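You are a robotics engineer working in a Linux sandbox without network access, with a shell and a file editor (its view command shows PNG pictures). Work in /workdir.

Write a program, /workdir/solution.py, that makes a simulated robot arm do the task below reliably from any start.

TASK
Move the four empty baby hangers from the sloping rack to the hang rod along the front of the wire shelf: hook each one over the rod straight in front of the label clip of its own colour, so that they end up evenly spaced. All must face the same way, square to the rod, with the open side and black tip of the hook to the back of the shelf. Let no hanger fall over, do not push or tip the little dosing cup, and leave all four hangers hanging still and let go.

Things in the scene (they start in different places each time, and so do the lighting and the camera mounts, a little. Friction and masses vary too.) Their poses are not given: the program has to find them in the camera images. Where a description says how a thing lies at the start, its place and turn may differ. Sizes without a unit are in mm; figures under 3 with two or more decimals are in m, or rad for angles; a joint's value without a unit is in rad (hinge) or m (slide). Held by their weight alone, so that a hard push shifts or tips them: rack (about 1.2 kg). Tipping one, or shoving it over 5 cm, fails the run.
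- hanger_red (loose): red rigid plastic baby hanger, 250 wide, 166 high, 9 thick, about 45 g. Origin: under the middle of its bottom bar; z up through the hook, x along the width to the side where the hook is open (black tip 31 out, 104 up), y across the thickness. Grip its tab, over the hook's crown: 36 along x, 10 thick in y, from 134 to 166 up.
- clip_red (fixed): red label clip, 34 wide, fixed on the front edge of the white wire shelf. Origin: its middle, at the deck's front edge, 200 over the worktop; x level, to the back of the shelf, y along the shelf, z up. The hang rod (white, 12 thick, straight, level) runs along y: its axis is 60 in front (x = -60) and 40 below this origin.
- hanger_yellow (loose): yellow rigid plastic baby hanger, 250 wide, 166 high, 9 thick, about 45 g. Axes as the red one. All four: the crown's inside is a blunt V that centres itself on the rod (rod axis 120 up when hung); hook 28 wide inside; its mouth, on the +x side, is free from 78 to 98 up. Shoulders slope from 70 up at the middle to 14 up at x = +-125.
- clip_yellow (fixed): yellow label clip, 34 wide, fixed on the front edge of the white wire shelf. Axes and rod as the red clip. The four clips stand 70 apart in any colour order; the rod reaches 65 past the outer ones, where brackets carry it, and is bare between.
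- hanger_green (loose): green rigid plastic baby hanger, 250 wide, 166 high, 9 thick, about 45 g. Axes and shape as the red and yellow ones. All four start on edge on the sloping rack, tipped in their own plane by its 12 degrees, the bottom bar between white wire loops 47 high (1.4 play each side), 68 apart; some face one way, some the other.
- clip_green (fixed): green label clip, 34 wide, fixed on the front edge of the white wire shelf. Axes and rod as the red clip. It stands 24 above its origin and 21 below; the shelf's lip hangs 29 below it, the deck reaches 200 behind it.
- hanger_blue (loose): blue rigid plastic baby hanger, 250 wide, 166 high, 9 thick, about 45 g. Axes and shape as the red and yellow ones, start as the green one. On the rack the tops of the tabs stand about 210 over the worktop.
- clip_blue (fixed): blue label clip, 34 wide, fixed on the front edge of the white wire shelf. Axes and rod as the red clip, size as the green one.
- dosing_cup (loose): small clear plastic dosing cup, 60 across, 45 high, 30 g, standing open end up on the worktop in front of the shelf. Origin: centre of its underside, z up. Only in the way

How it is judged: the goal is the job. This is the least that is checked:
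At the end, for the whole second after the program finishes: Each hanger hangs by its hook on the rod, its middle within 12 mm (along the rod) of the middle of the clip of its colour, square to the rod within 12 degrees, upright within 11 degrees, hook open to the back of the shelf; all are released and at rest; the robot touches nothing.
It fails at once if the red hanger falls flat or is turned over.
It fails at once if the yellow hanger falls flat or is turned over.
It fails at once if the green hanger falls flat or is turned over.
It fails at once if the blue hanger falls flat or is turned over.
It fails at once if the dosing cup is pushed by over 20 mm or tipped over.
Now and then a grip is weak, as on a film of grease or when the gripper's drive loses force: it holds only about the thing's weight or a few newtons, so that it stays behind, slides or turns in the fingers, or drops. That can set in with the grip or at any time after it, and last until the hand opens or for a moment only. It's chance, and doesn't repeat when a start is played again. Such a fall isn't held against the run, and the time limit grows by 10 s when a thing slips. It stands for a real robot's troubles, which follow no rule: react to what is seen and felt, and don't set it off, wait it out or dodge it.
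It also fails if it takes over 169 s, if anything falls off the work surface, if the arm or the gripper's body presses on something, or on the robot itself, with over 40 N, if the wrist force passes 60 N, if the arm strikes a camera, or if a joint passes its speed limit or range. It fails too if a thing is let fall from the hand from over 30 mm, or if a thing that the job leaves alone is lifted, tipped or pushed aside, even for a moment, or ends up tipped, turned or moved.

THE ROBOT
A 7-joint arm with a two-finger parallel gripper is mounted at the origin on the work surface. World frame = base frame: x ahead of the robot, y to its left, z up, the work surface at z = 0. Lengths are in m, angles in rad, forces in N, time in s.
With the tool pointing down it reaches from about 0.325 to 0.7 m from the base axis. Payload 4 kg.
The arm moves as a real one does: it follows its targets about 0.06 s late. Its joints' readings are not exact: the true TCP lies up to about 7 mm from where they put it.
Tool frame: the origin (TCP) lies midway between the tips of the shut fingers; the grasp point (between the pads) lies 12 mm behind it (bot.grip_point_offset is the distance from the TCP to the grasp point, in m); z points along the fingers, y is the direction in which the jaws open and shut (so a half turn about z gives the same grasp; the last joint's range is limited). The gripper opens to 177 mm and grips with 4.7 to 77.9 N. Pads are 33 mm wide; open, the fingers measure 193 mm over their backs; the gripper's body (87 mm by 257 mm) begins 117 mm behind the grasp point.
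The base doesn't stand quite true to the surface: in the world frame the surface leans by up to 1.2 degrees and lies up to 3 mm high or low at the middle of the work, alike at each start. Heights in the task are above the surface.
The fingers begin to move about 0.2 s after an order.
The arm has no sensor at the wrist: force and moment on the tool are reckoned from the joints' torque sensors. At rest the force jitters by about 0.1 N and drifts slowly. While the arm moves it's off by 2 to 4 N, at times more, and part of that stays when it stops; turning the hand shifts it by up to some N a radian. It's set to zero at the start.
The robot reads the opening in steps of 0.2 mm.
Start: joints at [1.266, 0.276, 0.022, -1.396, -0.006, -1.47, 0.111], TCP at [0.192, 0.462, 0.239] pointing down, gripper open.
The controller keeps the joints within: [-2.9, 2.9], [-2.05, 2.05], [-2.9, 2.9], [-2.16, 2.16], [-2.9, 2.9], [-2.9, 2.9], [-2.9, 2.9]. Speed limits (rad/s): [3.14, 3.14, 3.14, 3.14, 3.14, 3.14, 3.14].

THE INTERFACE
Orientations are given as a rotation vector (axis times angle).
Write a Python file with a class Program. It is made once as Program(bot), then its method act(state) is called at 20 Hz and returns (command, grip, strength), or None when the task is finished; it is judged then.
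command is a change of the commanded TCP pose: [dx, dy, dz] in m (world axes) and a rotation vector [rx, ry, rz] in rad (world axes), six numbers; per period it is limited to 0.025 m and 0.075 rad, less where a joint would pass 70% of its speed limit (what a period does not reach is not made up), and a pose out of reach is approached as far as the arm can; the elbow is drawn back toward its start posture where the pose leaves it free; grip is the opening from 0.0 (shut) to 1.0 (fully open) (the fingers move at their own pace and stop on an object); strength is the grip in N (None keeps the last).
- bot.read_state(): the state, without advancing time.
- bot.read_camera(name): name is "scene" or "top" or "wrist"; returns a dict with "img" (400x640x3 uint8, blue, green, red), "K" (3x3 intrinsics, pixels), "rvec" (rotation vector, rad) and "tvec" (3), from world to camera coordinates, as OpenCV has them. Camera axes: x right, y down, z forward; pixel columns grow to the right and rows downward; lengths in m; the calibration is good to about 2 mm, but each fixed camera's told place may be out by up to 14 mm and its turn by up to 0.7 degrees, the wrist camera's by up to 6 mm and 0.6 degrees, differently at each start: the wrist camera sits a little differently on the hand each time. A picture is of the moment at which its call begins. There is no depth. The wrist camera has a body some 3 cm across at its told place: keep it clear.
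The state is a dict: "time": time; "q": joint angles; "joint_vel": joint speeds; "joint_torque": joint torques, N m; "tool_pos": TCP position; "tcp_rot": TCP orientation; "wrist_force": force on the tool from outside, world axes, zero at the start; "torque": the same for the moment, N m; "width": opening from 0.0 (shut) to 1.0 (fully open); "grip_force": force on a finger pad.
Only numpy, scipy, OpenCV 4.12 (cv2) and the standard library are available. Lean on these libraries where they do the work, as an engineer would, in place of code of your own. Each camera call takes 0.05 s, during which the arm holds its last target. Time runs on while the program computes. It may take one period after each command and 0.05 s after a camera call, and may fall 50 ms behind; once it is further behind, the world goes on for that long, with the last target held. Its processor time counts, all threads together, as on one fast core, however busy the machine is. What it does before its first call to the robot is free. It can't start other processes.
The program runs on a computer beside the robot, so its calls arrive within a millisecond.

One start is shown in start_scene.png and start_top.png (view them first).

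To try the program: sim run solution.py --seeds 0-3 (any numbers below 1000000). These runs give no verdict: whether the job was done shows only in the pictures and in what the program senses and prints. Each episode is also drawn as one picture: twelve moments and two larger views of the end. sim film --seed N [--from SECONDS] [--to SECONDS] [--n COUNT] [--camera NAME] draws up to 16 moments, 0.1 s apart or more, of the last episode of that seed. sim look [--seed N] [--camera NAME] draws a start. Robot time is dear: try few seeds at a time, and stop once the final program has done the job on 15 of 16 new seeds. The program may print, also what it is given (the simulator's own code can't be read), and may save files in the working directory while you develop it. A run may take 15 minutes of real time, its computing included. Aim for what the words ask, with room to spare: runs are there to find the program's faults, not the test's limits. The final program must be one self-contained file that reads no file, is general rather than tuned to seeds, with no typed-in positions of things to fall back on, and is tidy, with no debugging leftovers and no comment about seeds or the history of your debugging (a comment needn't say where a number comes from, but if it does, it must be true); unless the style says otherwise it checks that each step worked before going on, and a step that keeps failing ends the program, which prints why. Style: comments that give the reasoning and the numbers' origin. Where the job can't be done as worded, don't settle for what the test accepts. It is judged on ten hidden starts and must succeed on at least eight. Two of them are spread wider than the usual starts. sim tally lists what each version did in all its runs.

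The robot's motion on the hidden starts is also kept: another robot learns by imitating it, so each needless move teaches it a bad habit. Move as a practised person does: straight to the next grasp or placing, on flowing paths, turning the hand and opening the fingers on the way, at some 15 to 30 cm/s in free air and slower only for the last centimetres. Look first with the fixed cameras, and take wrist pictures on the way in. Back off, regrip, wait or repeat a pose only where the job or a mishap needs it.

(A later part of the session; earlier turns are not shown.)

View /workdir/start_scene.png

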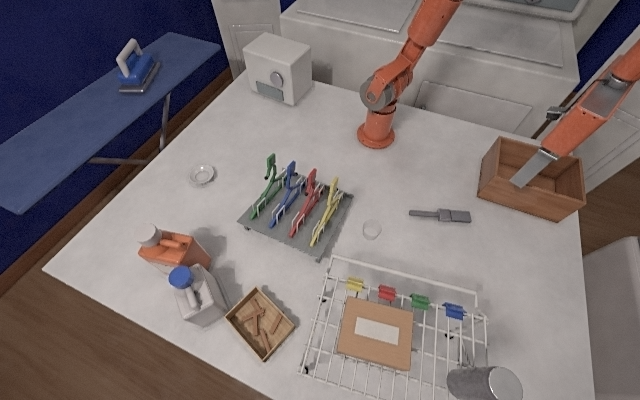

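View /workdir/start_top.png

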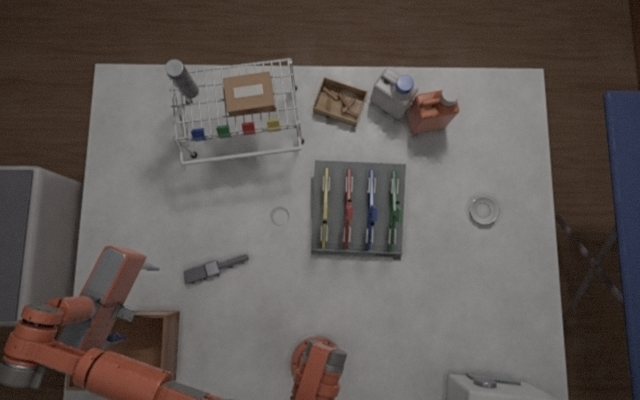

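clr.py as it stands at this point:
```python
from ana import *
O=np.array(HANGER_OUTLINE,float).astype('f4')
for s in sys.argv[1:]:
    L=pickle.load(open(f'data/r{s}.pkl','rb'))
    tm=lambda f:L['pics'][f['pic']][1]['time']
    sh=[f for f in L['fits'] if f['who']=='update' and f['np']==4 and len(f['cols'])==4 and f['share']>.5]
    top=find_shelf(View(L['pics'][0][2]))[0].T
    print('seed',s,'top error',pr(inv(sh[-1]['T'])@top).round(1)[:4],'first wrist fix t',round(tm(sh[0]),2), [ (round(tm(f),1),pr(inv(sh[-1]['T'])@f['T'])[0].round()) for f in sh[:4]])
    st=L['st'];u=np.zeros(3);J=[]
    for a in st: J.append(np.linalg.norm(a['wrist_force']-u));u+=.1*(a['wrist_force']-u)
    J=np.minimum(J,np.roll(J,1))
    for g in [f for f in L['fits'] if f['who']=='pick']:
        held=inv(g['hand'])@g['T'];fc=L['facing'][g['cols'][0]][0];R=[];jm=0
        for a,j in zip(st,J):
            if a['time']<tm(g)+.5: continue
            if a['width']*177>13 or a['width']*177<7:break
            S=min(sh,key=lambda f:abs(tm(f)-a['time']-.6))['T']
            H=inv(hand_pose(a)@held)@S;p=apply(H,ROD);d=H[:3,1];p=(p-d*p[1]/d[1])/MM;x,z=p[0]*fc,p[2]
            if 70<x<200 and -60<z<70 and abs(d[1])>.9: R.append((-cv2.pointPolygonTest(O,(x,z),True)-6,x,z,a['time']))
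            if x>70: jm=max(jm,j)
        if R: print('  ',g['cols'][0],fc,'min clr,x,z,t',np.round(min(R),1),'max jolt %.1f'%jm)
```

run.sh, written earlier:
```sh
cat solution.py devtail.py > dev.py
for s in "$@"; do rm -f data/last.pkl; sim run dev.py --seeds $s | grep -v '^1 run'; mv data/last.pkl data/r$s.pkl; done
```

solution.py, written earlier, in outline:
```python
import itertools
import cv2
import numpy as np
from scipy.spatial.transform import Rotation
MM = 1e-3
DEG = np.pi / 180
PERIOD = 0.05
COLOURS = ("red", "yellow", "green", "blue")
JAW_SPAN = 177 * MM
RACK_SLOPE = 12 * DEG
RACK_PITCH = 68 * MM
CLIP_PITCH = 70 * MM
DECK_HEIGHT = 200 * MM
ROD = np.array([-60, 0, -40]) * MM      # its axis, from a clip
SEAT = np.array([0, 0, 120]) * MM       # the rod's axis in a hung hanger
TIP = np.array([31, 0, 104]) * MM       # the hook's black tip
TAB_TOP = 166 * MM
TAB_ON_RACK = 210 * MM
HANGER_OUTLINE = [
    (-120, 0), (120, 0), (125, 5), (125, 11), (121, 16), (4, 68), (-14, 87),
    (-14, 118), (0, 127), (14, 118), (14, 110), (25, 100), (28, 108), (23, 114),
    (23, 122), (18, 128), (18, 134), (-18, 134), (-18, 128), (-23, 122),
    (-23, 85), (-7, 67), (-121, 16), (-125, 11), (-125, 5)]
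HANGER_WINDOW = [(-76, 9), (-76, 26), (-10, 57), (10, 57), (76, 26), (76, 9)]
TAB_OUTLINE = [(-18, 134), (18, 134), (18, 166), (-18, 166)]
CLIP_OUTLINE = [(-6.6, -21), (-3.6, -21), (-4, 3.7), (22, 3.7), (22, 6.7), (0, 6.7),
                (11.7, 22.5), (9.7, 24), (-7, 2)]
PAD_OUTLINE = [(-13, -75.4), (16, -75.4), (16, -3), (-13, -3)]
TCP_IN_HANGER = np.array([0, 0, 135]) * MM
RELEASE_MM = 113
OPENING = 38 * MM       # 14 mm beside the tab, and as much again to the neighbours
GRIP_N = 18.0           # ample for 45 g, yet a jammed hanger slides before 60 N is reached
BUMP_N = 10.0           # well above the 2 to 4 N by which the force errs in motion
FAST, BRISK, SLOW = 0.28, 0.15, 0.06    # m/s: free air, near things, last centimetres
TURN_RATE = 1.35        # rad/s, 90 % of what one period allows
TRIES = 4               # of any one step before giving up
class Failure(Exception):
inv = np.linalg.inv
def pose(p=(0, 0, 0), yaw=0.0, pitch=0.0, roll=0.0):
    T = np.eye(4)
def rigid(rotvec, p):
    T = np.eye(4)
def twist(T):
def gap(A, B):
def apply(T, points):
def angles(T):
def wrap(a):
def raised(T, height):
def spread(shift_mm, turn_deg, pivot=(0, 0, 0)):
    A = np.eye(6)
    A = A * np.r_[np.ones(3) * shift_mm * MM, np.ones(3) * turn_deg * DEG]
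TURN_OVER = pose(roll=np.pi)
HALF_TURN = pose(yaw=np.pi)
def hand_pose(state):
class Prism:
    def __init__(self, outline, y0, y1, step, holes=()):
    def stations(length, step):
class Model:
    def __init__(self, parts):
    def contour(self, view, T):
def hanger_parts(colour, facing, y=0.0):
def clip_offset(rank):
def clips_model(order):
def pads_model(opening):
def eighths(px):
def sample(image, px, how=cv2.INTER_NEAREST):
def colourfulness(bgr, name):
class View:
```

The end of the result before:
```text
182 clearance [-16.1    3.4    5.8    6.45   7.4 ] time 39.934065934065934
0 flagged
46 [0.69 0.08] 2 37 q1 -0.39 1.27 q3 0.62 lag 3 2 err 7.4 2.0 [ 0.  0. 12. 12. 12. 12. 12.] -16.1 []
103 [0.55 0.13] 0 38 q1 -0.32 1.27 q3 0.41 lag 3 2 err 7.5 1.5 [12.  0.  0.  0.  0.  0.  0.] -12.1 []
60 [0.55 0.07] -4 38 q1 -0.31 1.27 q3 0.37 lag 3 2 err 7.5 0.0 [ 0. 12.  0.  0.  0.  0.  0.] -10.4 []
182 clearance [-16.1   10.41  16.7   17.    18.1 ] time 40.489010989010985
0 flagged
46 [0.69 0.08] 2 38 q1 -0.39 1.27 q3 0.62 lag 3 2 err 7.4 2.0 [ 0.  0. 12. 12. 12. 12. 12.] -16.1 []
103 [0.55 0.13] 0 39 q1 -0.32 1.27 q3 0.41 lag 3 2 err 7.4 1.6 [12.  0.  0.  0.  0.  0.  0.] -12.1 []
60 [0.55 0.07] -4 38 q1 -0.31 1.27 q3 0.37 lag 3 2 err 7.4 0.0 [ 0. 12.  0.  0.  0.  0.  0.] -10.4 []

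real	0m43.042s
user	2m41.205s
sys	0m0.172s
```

```bash
cd /workdir && python3 -c "
from solution import *
for seed in (46,103,60):
    r=np.random.default_rng(seed)
    sh=pose((r.uniform(.47,.71),r.uniform(.06,.36),.2),r.uniform(-5,22)*DEG);rk=pose((r.uniform(.37,.6),r.uniform(-.38,-.08),.035),r.uniform(-28,6)*DEG,-RACK_SLOPE)
    print(seed,'rod end in rack frame',(apply(inv(rk)@sh,np.array([-.06,-.17,-.04]))*1e3).round())
"; bash run.sh 1008 1012; python3 clr.py 1008 1012
```

```text
46 rod end in rack frame [129.  61. 100.]
103 rod end in rack frame [-80.  39. 145.]
60 rod end in rack frame [-94.   3. 148.]
seed 1008: ran (45.58 s, 0.08 s of it while the program computed)
  peaks (forces smoothed over 0.04 s; joint_speed as a share of its limit): {'wrist_N': 7.69, 'joint_speed': 0.4}
  printed:
    green hangs 1 mm from its clip's middle, 0 deg off square
    blue hangs 1 mm from its clip's middle, 0 deg off square
    yellow hangs 0 mm from its clip's middle, 0 deg off square
    red hangs 1 mm from its clip's middle, 0 deg off square
    All four hang on the rod.
seed 1008 drawn, picture: /workdir/pics/film_46_1008.png
seed 1012: ran (45.73 s, 0.08 s of it while the program computed)
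  peaks (forces smoothed over 0.04 s; joint_speed as a share of its limit): {'wrist_N': 7.43, 'joint_speed': 0.37}
  printed:
    4.8 s, going for green: weak grip
    green hangs 0 mm from its clip's middle, 0 deg off square
    red hangs 0 mm from its clip's middle, 0 deg off square
    blue hangs 0 mm from its clip's middle, 0 deg off square
    yellow hangs 1 mm from its clip's middle, 0 deg off square
    All four hang on the rod.
seed 1012 drawn, picture: /workdir/pics/film_47_1012.png
seed 1008 top error [13.6 -8.3 -1.9 -0.2] first wrist fix t 7.43 [(7.4, np.float64(1.0)), (9.0, np.float64(-0.0)), (9.8, np.float64(-0.0)), (11.3, np.float64(-0.0))]
   green 1 min clr,x,z,t [12.3 73.5 57.1  9. ] max jolt 2.8
   blue -1 min clr,x,z,t [15.5 77.4 58.9 19.6] max jolt 4.2
   yellow -1 min clr,x,z,t [15.1 73.9 60.  30.6] max jolt 3.8
   red 1 min clr,x,z,t [11.6 70.8 57.6 41. ] max jolt 3.3
seed 1012 top error [ 18.9 -10.6  -2.1  -0.9] first wrist fix t 9.53 [(9.5, np.float64(3.0)), (10.9, np.float64(2.0)), (11.7, np.float64(1.0)), (13.2, np.float64(1.0))]
   green 1 min clr,x,z,t [13.1 75.6 57.1 10.9] max jolt 3.5
   red 1 min clr,x,z,t [13.7 73.3 58.8 19.8] max jolt 3.6
   blue -1 min clr,x,z,t [15.3 76.4 59.1 30. ] max jolt 3.4
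   yellow -1 min clr,x,z,t [13.7 74.  58.4 41.1] max jolt 4.0
```

```bash
cd /workdir && sim run solution.py --seeds 2000-2007
```

```text
seed 2000: ran (43.23 s, 0.08 s of it while the program computed)
  peaks (forces smoothed over 0.04 s; joint_speed as a share of its limit): {'wrist_N': 7.23, 'joint_speed': 0.35}
  printed:
    green hangs 1 mm from its clip's middle, 0 deg off square
    yellow hangs 3 mm from its clip's middle, 0 deg off square
    red hangs 1 mm from its clip's middle, 0 deg off square
    blue hangs 1 mm from its clip's middle, 0 deg off square
    All four hang on the rod.
seed 2001: ran (43.63 s, 0.07 s of it while the program computed)
  peaks (forces smoothed over 0.04 s; joint_speed as a share of its limit): {'wrist_N': 7.42, 'joint_speed': 0.67}
  printed:
    red hangs 0 mm from its clip's middle, 0 deg off square
    green hangs 0 mm from its clip's middle, 0 deg off square
    yellow hangs 0 mm from its clip's middle, 1 deg off square
    blue hangs 0 mm from its clip's middle, 0 deg off square
    All four hang on the rod.
seed 2002: ran (45.82 s, 0.07 s of it while the program computed)
  peaks (forces smoothed over 0.04 s; joint_speed as a share of its limit): {'wrist_N': 13.06, 'joint_speed': 0.45}
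  printed:
    green hangs 0 mm from its clip's middle, 0 deg off square
    13.5 s, going for yellow: weak grip
    yellow hangs 2 mm from its clip's middle, 0 deg off square
    red hangs 2 mm from its clip's middle, 0 deg off square
    blue hangs 1 mm from its clip's middle, 0 deg off square
    All four hang on the rod.
seed 2003: ran (46.02 s, 0.07 s of it while the program computed)
  peaks (forces smoothed over 0.04 s; joint_speed as a share of its limit): {'wrist_N': 7.78, 'joint_speed': 0.67}
  printed:
    blue hangs 4 mm from its clip's middle, 1 deg off square
    red hangs 1 mm from its clip's middle, 0 deg off square
    yellow hangs 1 mm from its clip's middle, 0 deg off square
    green hangs 0 mm from its clip's middle, 0 deg off square
    All four hang on the rod.
seed 2004: ran (43.41 s, 0.06 s of it while the program computed)
  peaks (forces smoothed over 0.04 s; joint_speed as a share of its limit): {'wrist_N': 7.54, 'joint_speed': 0.4}
  printed:
    red hangs 1 mm from its clip's middle, 0 deg off square
    yellow hangs 3 mm from its clip's middle, 0 deg off square
    blue hangs 3 mm from its clip's middle, 0 deg off square
    green hangs 0 mm from its clip's middle, 0 deg off square
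    All four hang on the rod.
seed 2005: ran (43.08 s, 0.08 s of it while the program computed)
  peaks (forces smoothed over 0.04 s; joint_speed as a share of its limit): {'wrist_N': 7.52, 'joint_speed': 0.44}
  printed:
    green hangs 0 mm from its clip's middle, 0 deg off square
    blue hangs 3 mm from its clip's middle, 0 deg off square
    yellow hangs 2 mm from its clip's middle, 0 deg off square
    red hangs 0 mm from its clip's middle, 0 deg off square
    All four hang on the rod.
seed 2006: ran (45.21 s, 0.06 s of it while the program computed)
  peaks (forces smoothed over 0.04 s; joint_speed as a share of its limit): {'wrist_N': 7.2, 'joint_speed': 0.34}
  printed:
    4.9 s, going for red: weak grip
    red hangs 0 mm from its clip's middle, 0 deg off square
    green hangs 1 mm from its clip's middle, 0 deg off square
    blue hangs 1 mm from its clip's middle, 0 deg off square
    yellow hangs 2 mm from its clip's middle, 0 deg off square
    All four hang on the rod.
seed 2007: ran (43.44 s, 0.09 s of it while the program computed)
  peaks (forces smoothed over 0.04 s; joint_speed as a share of its limit): {'wrist_N': 6.86, 'joint_speed': 0.45}
  printed:
    green hangs 1 mm from its clip's middle, 0 deg off square
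    yellow hangs 0 mm from its clip's middle, 0 deg off square
    blue hangs 2 mm from its clip's middle, 0 deg off square
    red hangs 0 mm from its clip's middle, 0 deg off square
    All four hang on the rod.
seed 2000 drawn, picture: /workdir/pics/film_55_2000.png
seed 2001 drawn, picture: /workdir/pics/film_55_2001.png
seed 2002 drawn, picture: /workdir/pics/film_55_2002.png
seed 2003 drawn, picture: /workdir/pics/film_55_2003.png
seed 2004 drawn, picture: /workdir/pics/film_55_2004.png
seed 2005 drawn, picture: /workdir/pics/film_55_2005.png
seed 2006 drawn, picture: /workdir/pics/film_55_2006.png
seed 2007 drawn, picture: /workdir/pics/film_55_2007.png
8 run
```

```bash
cd /workdir && sim run solution.py --seeds 2008-2015; python3 -c "
import cv2,numpy as np,glob
c=[cv2.imread(glob.glob(f'pics/film_*_{i}.png')[0])[675:] for i in range(2000,2016)]
for k in range(4): cv2.imwrite(f'pics/e{k}.png',np.vstack(c[4*k:4*k+4]))
"; sim tally
```

```text
seed 2008: ran (48.08 s, 0.08 s of it while the program computed)
  peaks (forces smoothed over 0.04 s; joint_speed as a share of its limit): {'wrist_N': 6.78, 'joint_speed': 0.33}
  printed:
    5.5 s, going for green: weak grip
    green hangs 1 mm from its clip's middle, 0 deg off square
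    red hangs 2 mm from its clip's middle, 0 deg off square
    blue hangs 1 mm from its clip's middle, 0 deg off square
    yellow hangs 3 mm from its clip's middle, 0 deg off square
    All four hang on the rod.
seed 2009: ran (47.58 s, 0.07 s of it while the program computed)
  peaks (forces smoothed over 0.04 s; joint_speed as a share of its limit): {'wrist_N': 7.98, 'joint_speed': 0.39}
  printed:
    yellow hangs 2 mm from its clip's middle, 0 deg off square
    red hangs 2 mm from its clip's middle, 0 deg off square
    blue hangs 1 mm from its clip's middle, 0 deg off square
    green hangs 1 mm from its clip's middle, 0 deg off square
    All four hang on the rod.
seed 2010: ran (44.48 s, 0.08 s of it while the program computed)
  peaks (forces smoothed over 0.04 s; joint_speed as a share of its limit): {'wrist_N': 7.46, 'joint_speed': 0.33}
  printed:
    red hangs 0 mm from its clip's middle, 0 deg off square
    green hangs 0 mm from its clip's middle, 0 deg off square
    yellow hangs 3 mm from its clip's middle, 1 deg off square
    blue hangs 1 mm from its clip's middle, 0 deg off square
    All four hang on the rod.
seed 2011: ran (42.28 s, 0.07 s of it while the program computed)
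  peaks (forces smoothed over 0.04 s; joint_speed as a share of its limit): {'wrist_N': 7.52, 'joint_speed': 0.56}
  printed:
    red hangs 1 mm from its clip's middle, 0 deg off square
    blue hangs 2 mm from its clip's middle, 0 deg off square
    yellow hangs 4 mm from its clip's middle, 2 deg off square
    green hangs 0 mm from its clip's middle, 0 deg off square
    All four hang on the rod.
seed 2012: ran (43.28 s, 0.07 s of it while the program computed)
  peaks (forces smoothed over 0.04 s; joint_speed as a share of its limit): {'wrist_N': 5.89, 'joint_speed': 0.49}
  printed:
    green hangs 0 mm from its clip's middle, 0 deg off square
    yellow hangs 0 mm from its clip's middle, 1 deg off square
    23.0 s, going for red: weak grip
    red hangs 1 mm from its clip's middle, 0 deg off square
    blue hangs 0 mm from its clip's middle, 0 deg off square
    All four hang on the rod.
seed 2013: ran (44.08 s, 0.07 s of it while the program computed)
  peaks (forces smoothed over 0.04 s; joint_speed as a share of its limit): {'wrist_N': 7.3, 'joint_speed': 0.66}
  printed:
    4.5 s, going for yellow: weak grip
    yellow hangs 2 mm from its clip's middle, 0 deg off square
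    red hangs 1 mm from its clip's middle, 0 deg off square
    green hangs 0 mm from its clip's middle, 0 deg off square
    blue hangs 3 mm from its clip's middle, 0 deg off square
    All four hang on the rod.
seed 2014: ran (45.63 s, 0.07 s of it while the program computed)
  peaks (forces smoothed over 0.04 s; joint_speed as a share of its limit): {'wrist_N': 7.17, 'joint_speed': 0.41}
  printed:
    green hangs 1 mm from its clip's middle, 0 deg off square
    blue hangs 2 mm from its clip's middle, 1 deg off square
    yellow hangs 1 mm from its clip's middle, 0 deg off square
    red hangs 0 mm from its clip's middle, 0 deg off square
    All four hang on the rod.
seed 2015: ran (45.72 s, 0.07 s of it while the program computed)
  peaks (forces smoothed over 0.04 s; joint_speed as a share of its limit): {'wrist_N': 7.12, 'joint_speed': 0.42}
  printed:
    blue hangs 2 mm from its clip's middle, 1 deg off square
    15.4 s, going for yellow: weak grip
    yellow hangs 1 mm from its clip's middle, 0 deg off square
    green hangs 0 mm from its clip's middle, 0 deg off square
    red hangs 0 mm from its clip's middle, 0 deg off square
    All four hang on the rod.
seed 2008 drawn, picture: /workdir/pics/film_63_2008.png
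seed 2009 drawn, picture: /workdir/pics/film_63_2009.png
seed 2010 drawn, picture: /workdir/pics/film_63_2010.png
seed 2011 drawn, picture: /workdir/pics/film_63_2011.png
seed 2012 drawn, picture: /workdir/pics/film_63_2012.png
seed 2013 drawn, picture: /workdir/pics/film_63_2013.png
seed 2014 drawn, picture: /workdir/pics/film_63_2014.png
seed 2015 drawn, picture: /workdir/pics/film_63_2015.png
8 run
version 1, probe0.py: 12 runs, on seeds 0-11; peak wrist force 1 N, highest fall 0 mm, largest shift of a thing to be left alone 0 mm
version 2, probe1.py: 1 runs, on seeds 1; peak wrist force 2 N, highest fall 0 mm, largest shift of a thing to be left alone 0 mm
version 3, dev.py: 1 runs, on seeds 1; peak wrist force 6 N, highest fall 3 mm, largest shift of a thing to be left alone 0 mm
version 4, dev.py: 3 runs, on seeds 0,2-3; peak wrist force 25 N, highest fall 60 mm, largest shift of a thing to be left alone 1 mm
version 5, dev.py: 4 runs, on seeds 0,2-3,11; peak wrist force 26 N, highest fall 4 mm, largest shift of a thing to be left alone 13 mm
version 6, dev.py: 5 runs, on seeds 4,7-8,10-11; peak wrist force 18 N, highest fall 2 mm, largest shift of a thing to be left alone 0 mm
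version 7, dev.py: 1 runs, on seeds 5; peak wrist force 37 N, highest fall 3 mm, largest shift of a thing to be left alone 0 mm
version 8, dev.py: 2 runs, on seeds 4,10; peak wrist force 7 N, highest fall 2 mm, largest shift of a thing to be left alone 0 mm
version 9, solution.py: 16 runs, on seeds 1000-1015; peak wrist force 38 N, highest fall 31 mm, largest shift of a thing to be left alone 2 mm
version 10, dev.py: 2 runs, on seeds 1008,1012; peak wrist force 8 N, highest fall 4 mm, largest shift of a thing to be left alone 0 mm
version 11, solution.py as it stands: 16 runs, on seeds 2000-2015; peak wrist force 13 N, highest fall 4 mm, largest shift of a thing to be left alone 1 mm
```

View /workdir/pics/e0.png

View /workdir/pics/e1.png

View /workdir/pics/e2.png

View /workdir/pics/e3.png

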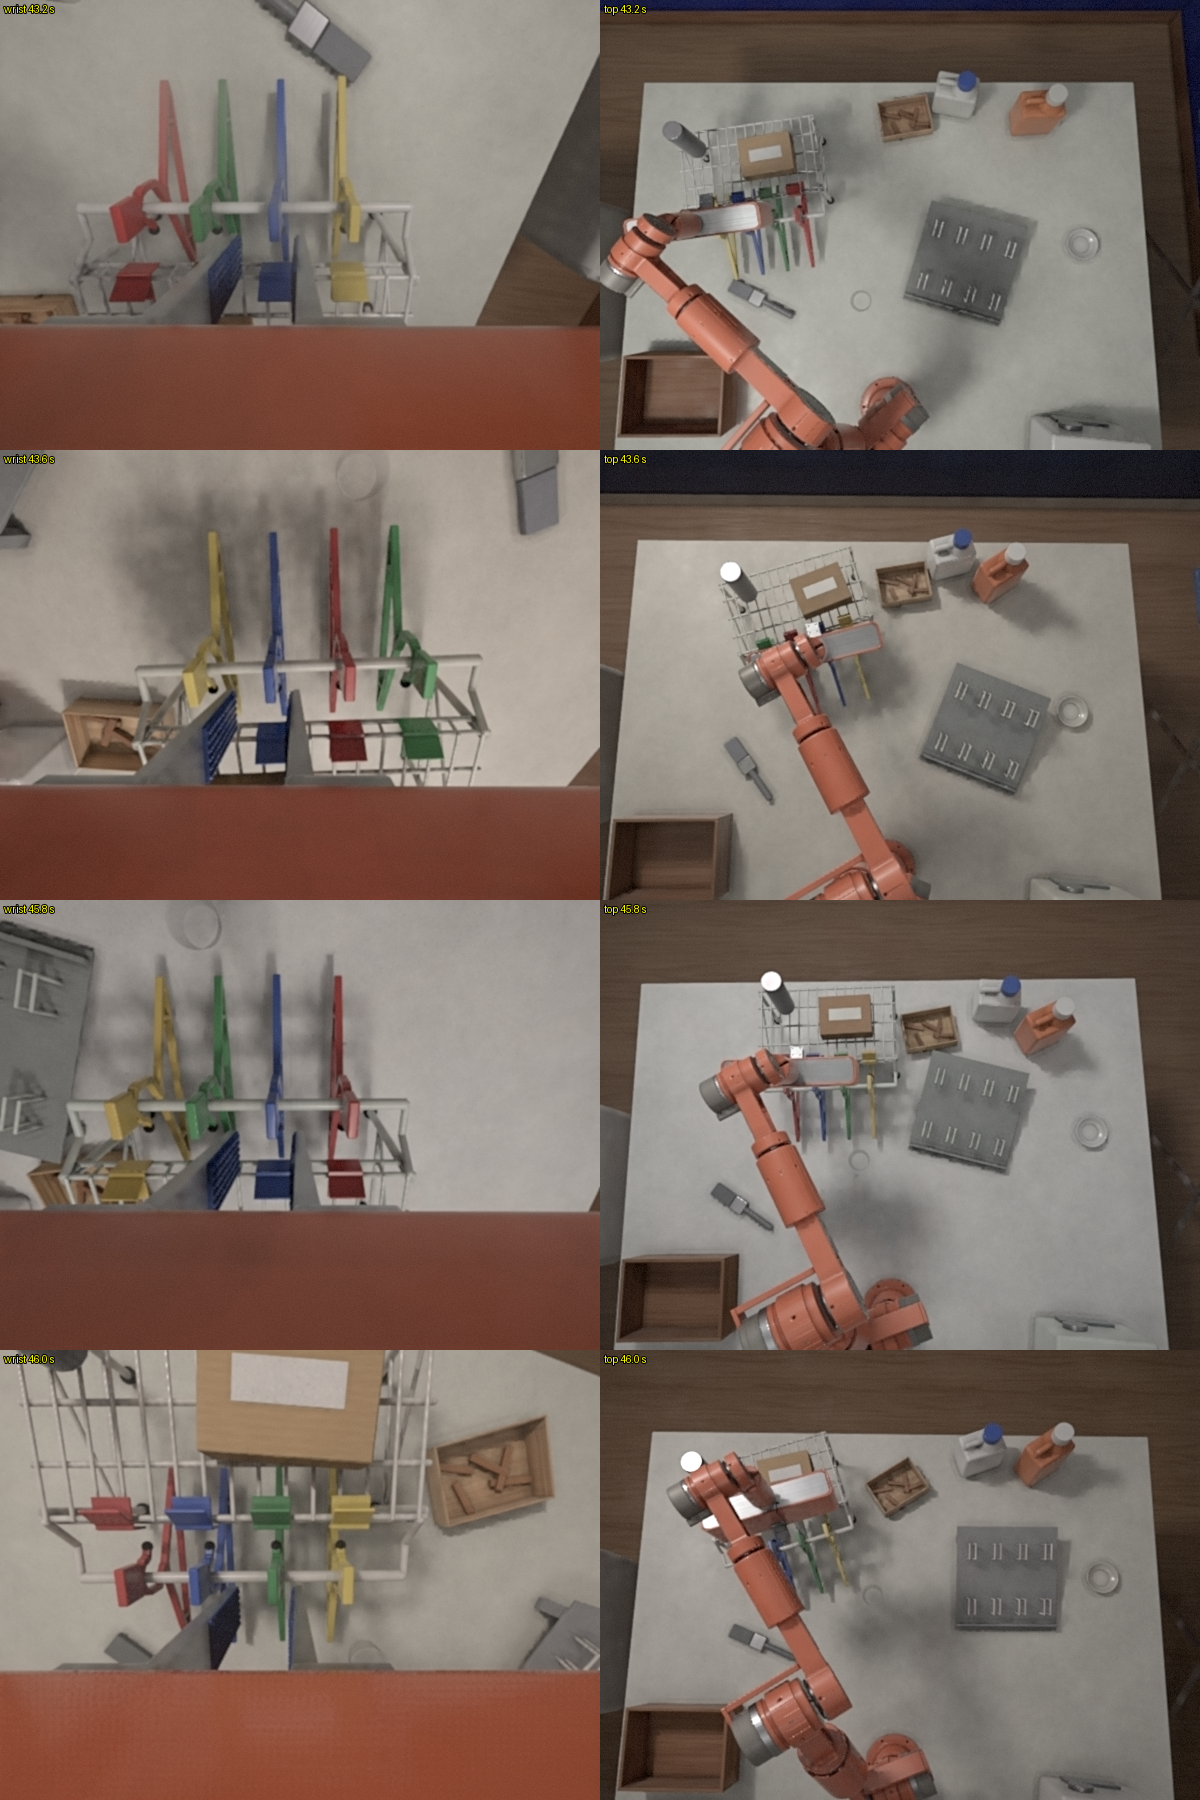

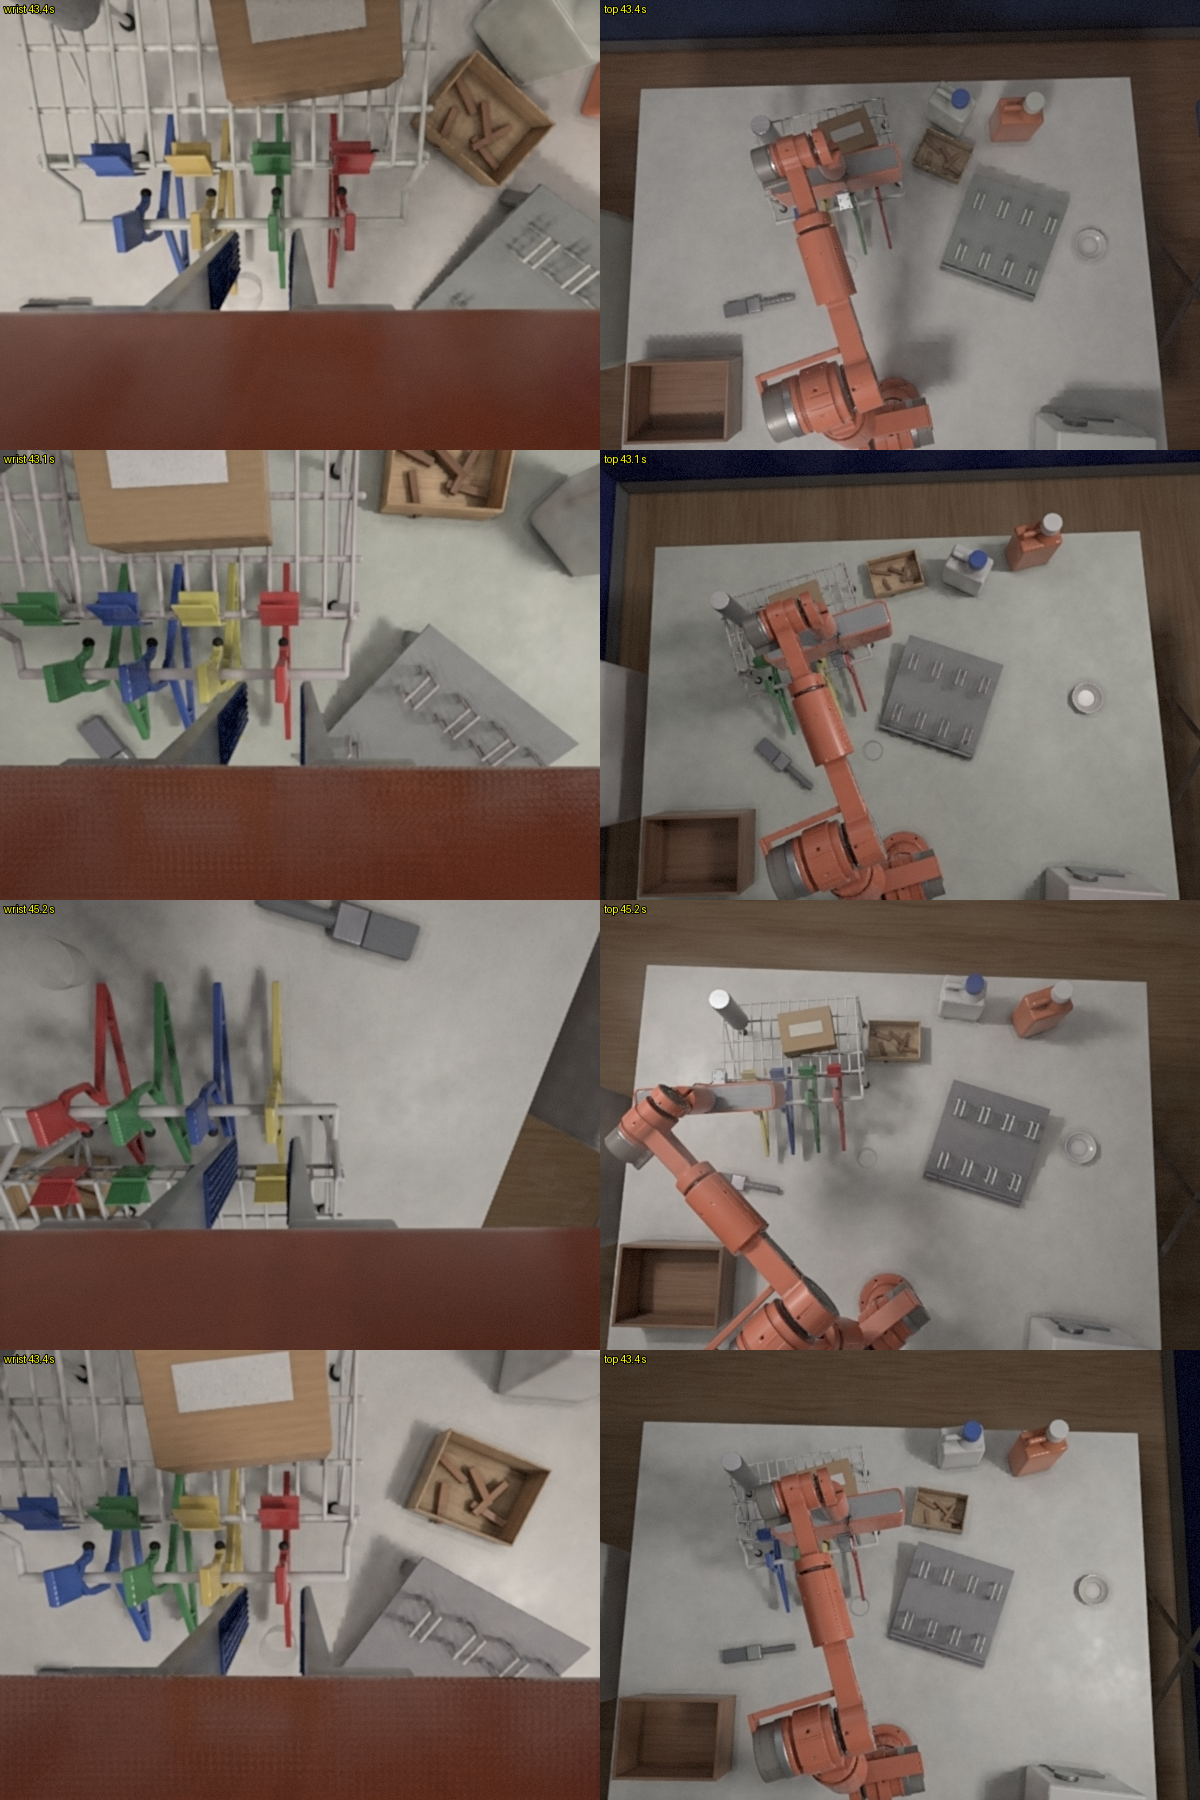

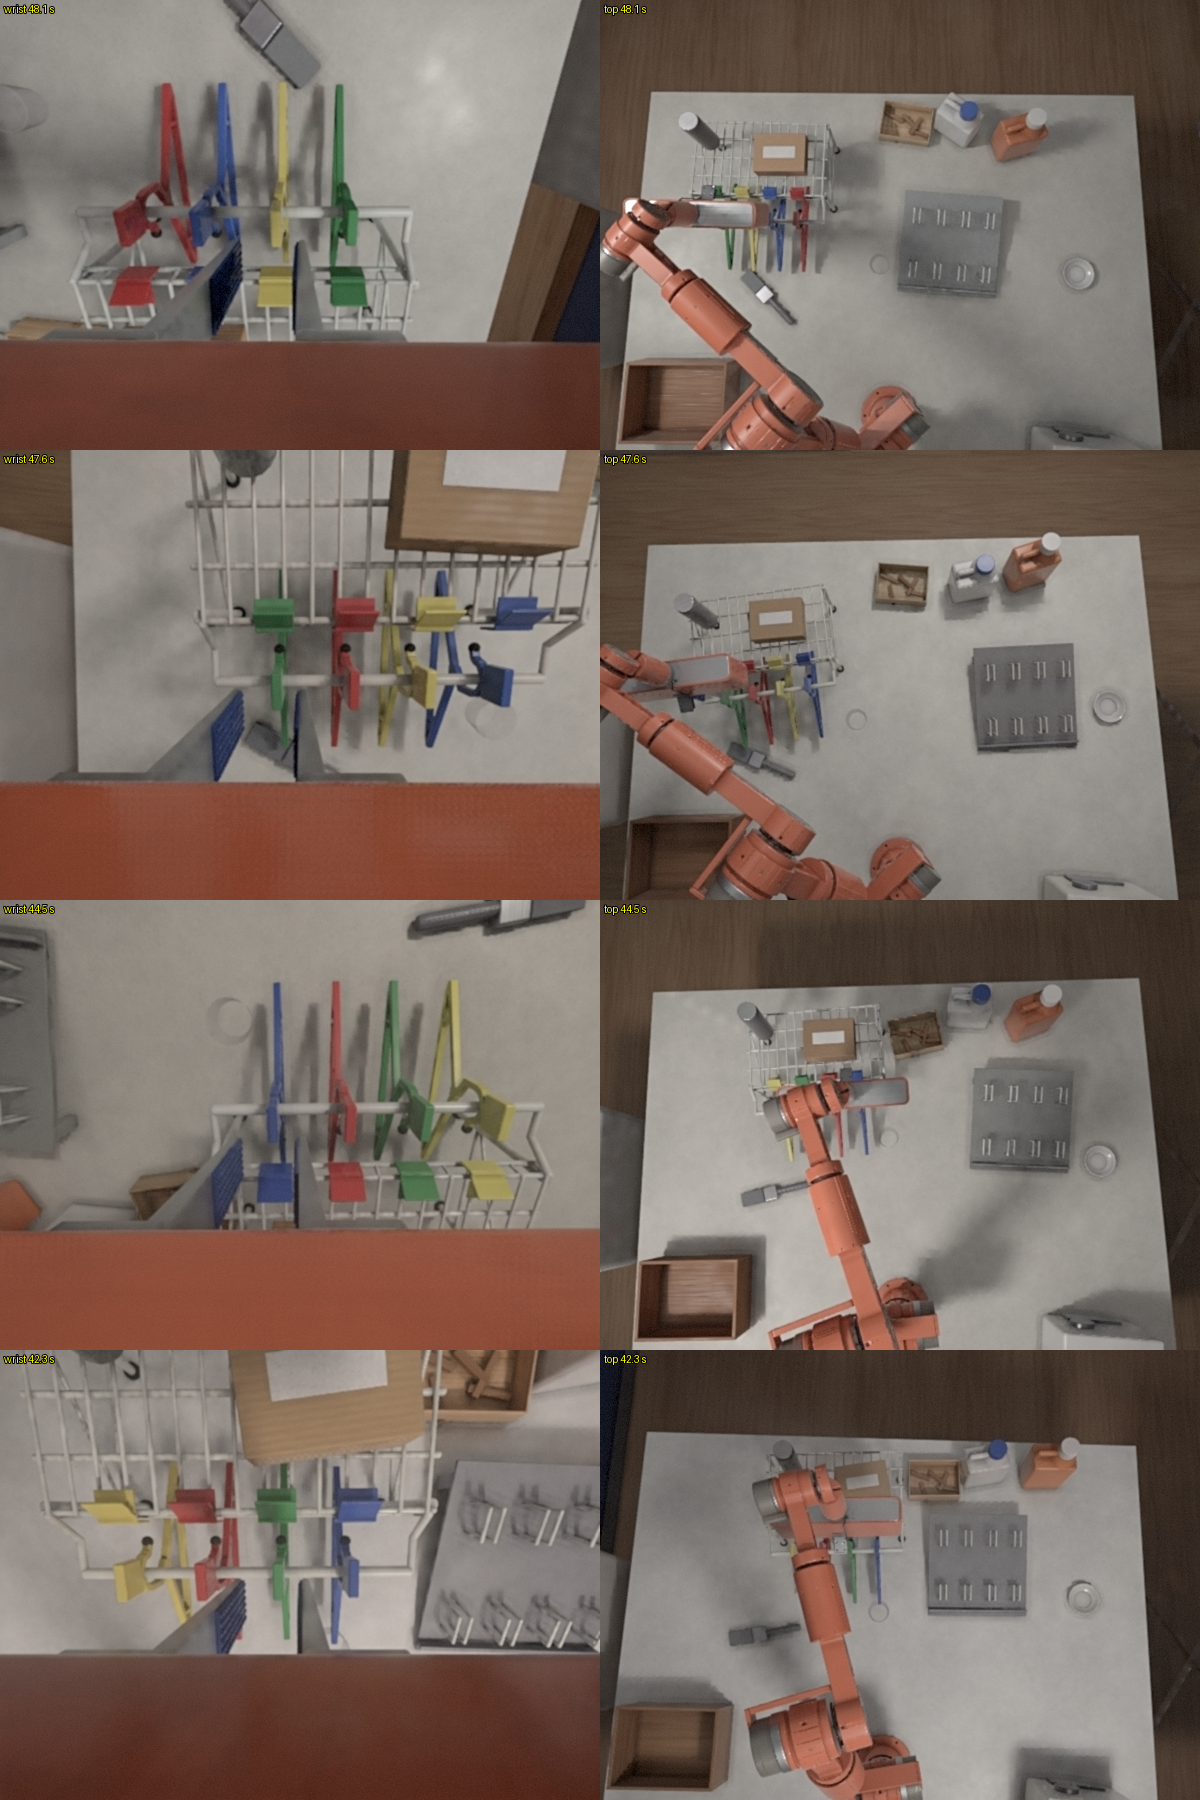

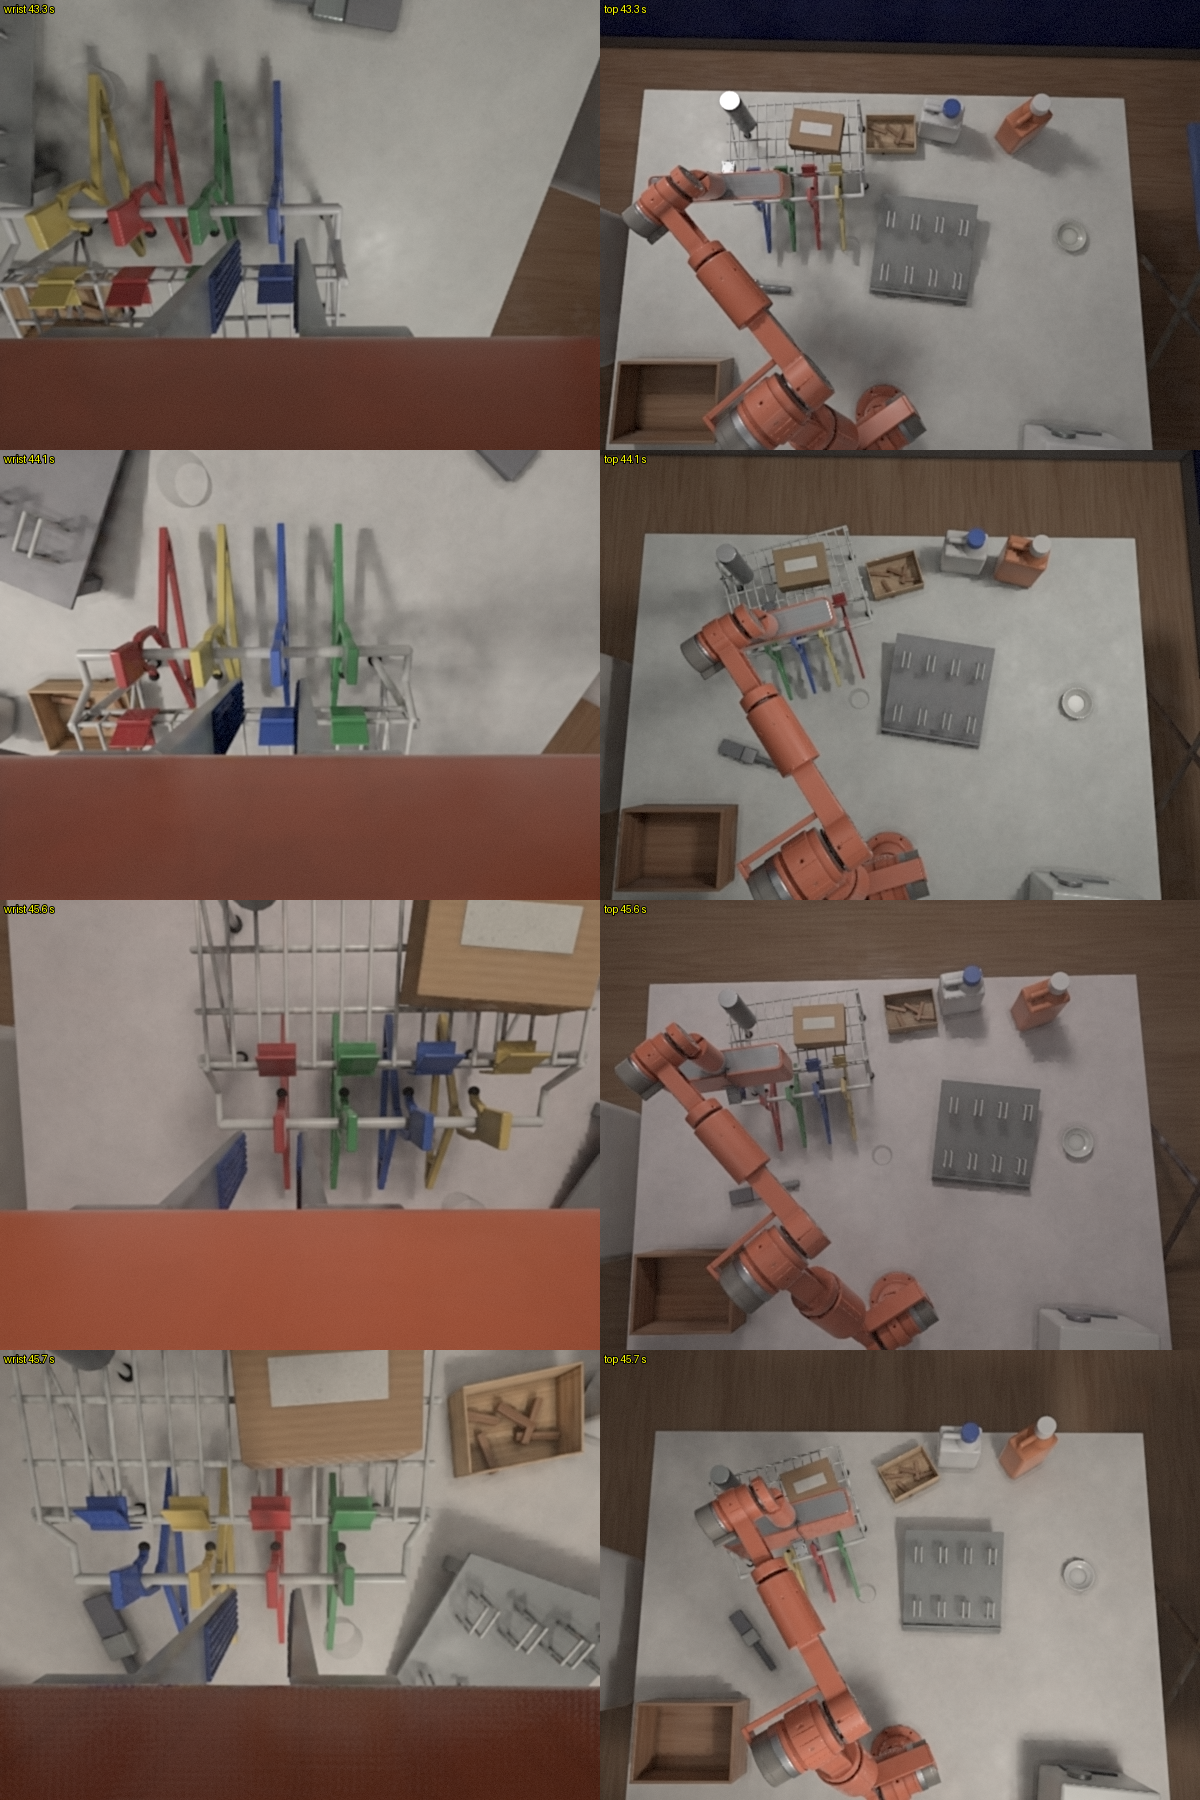

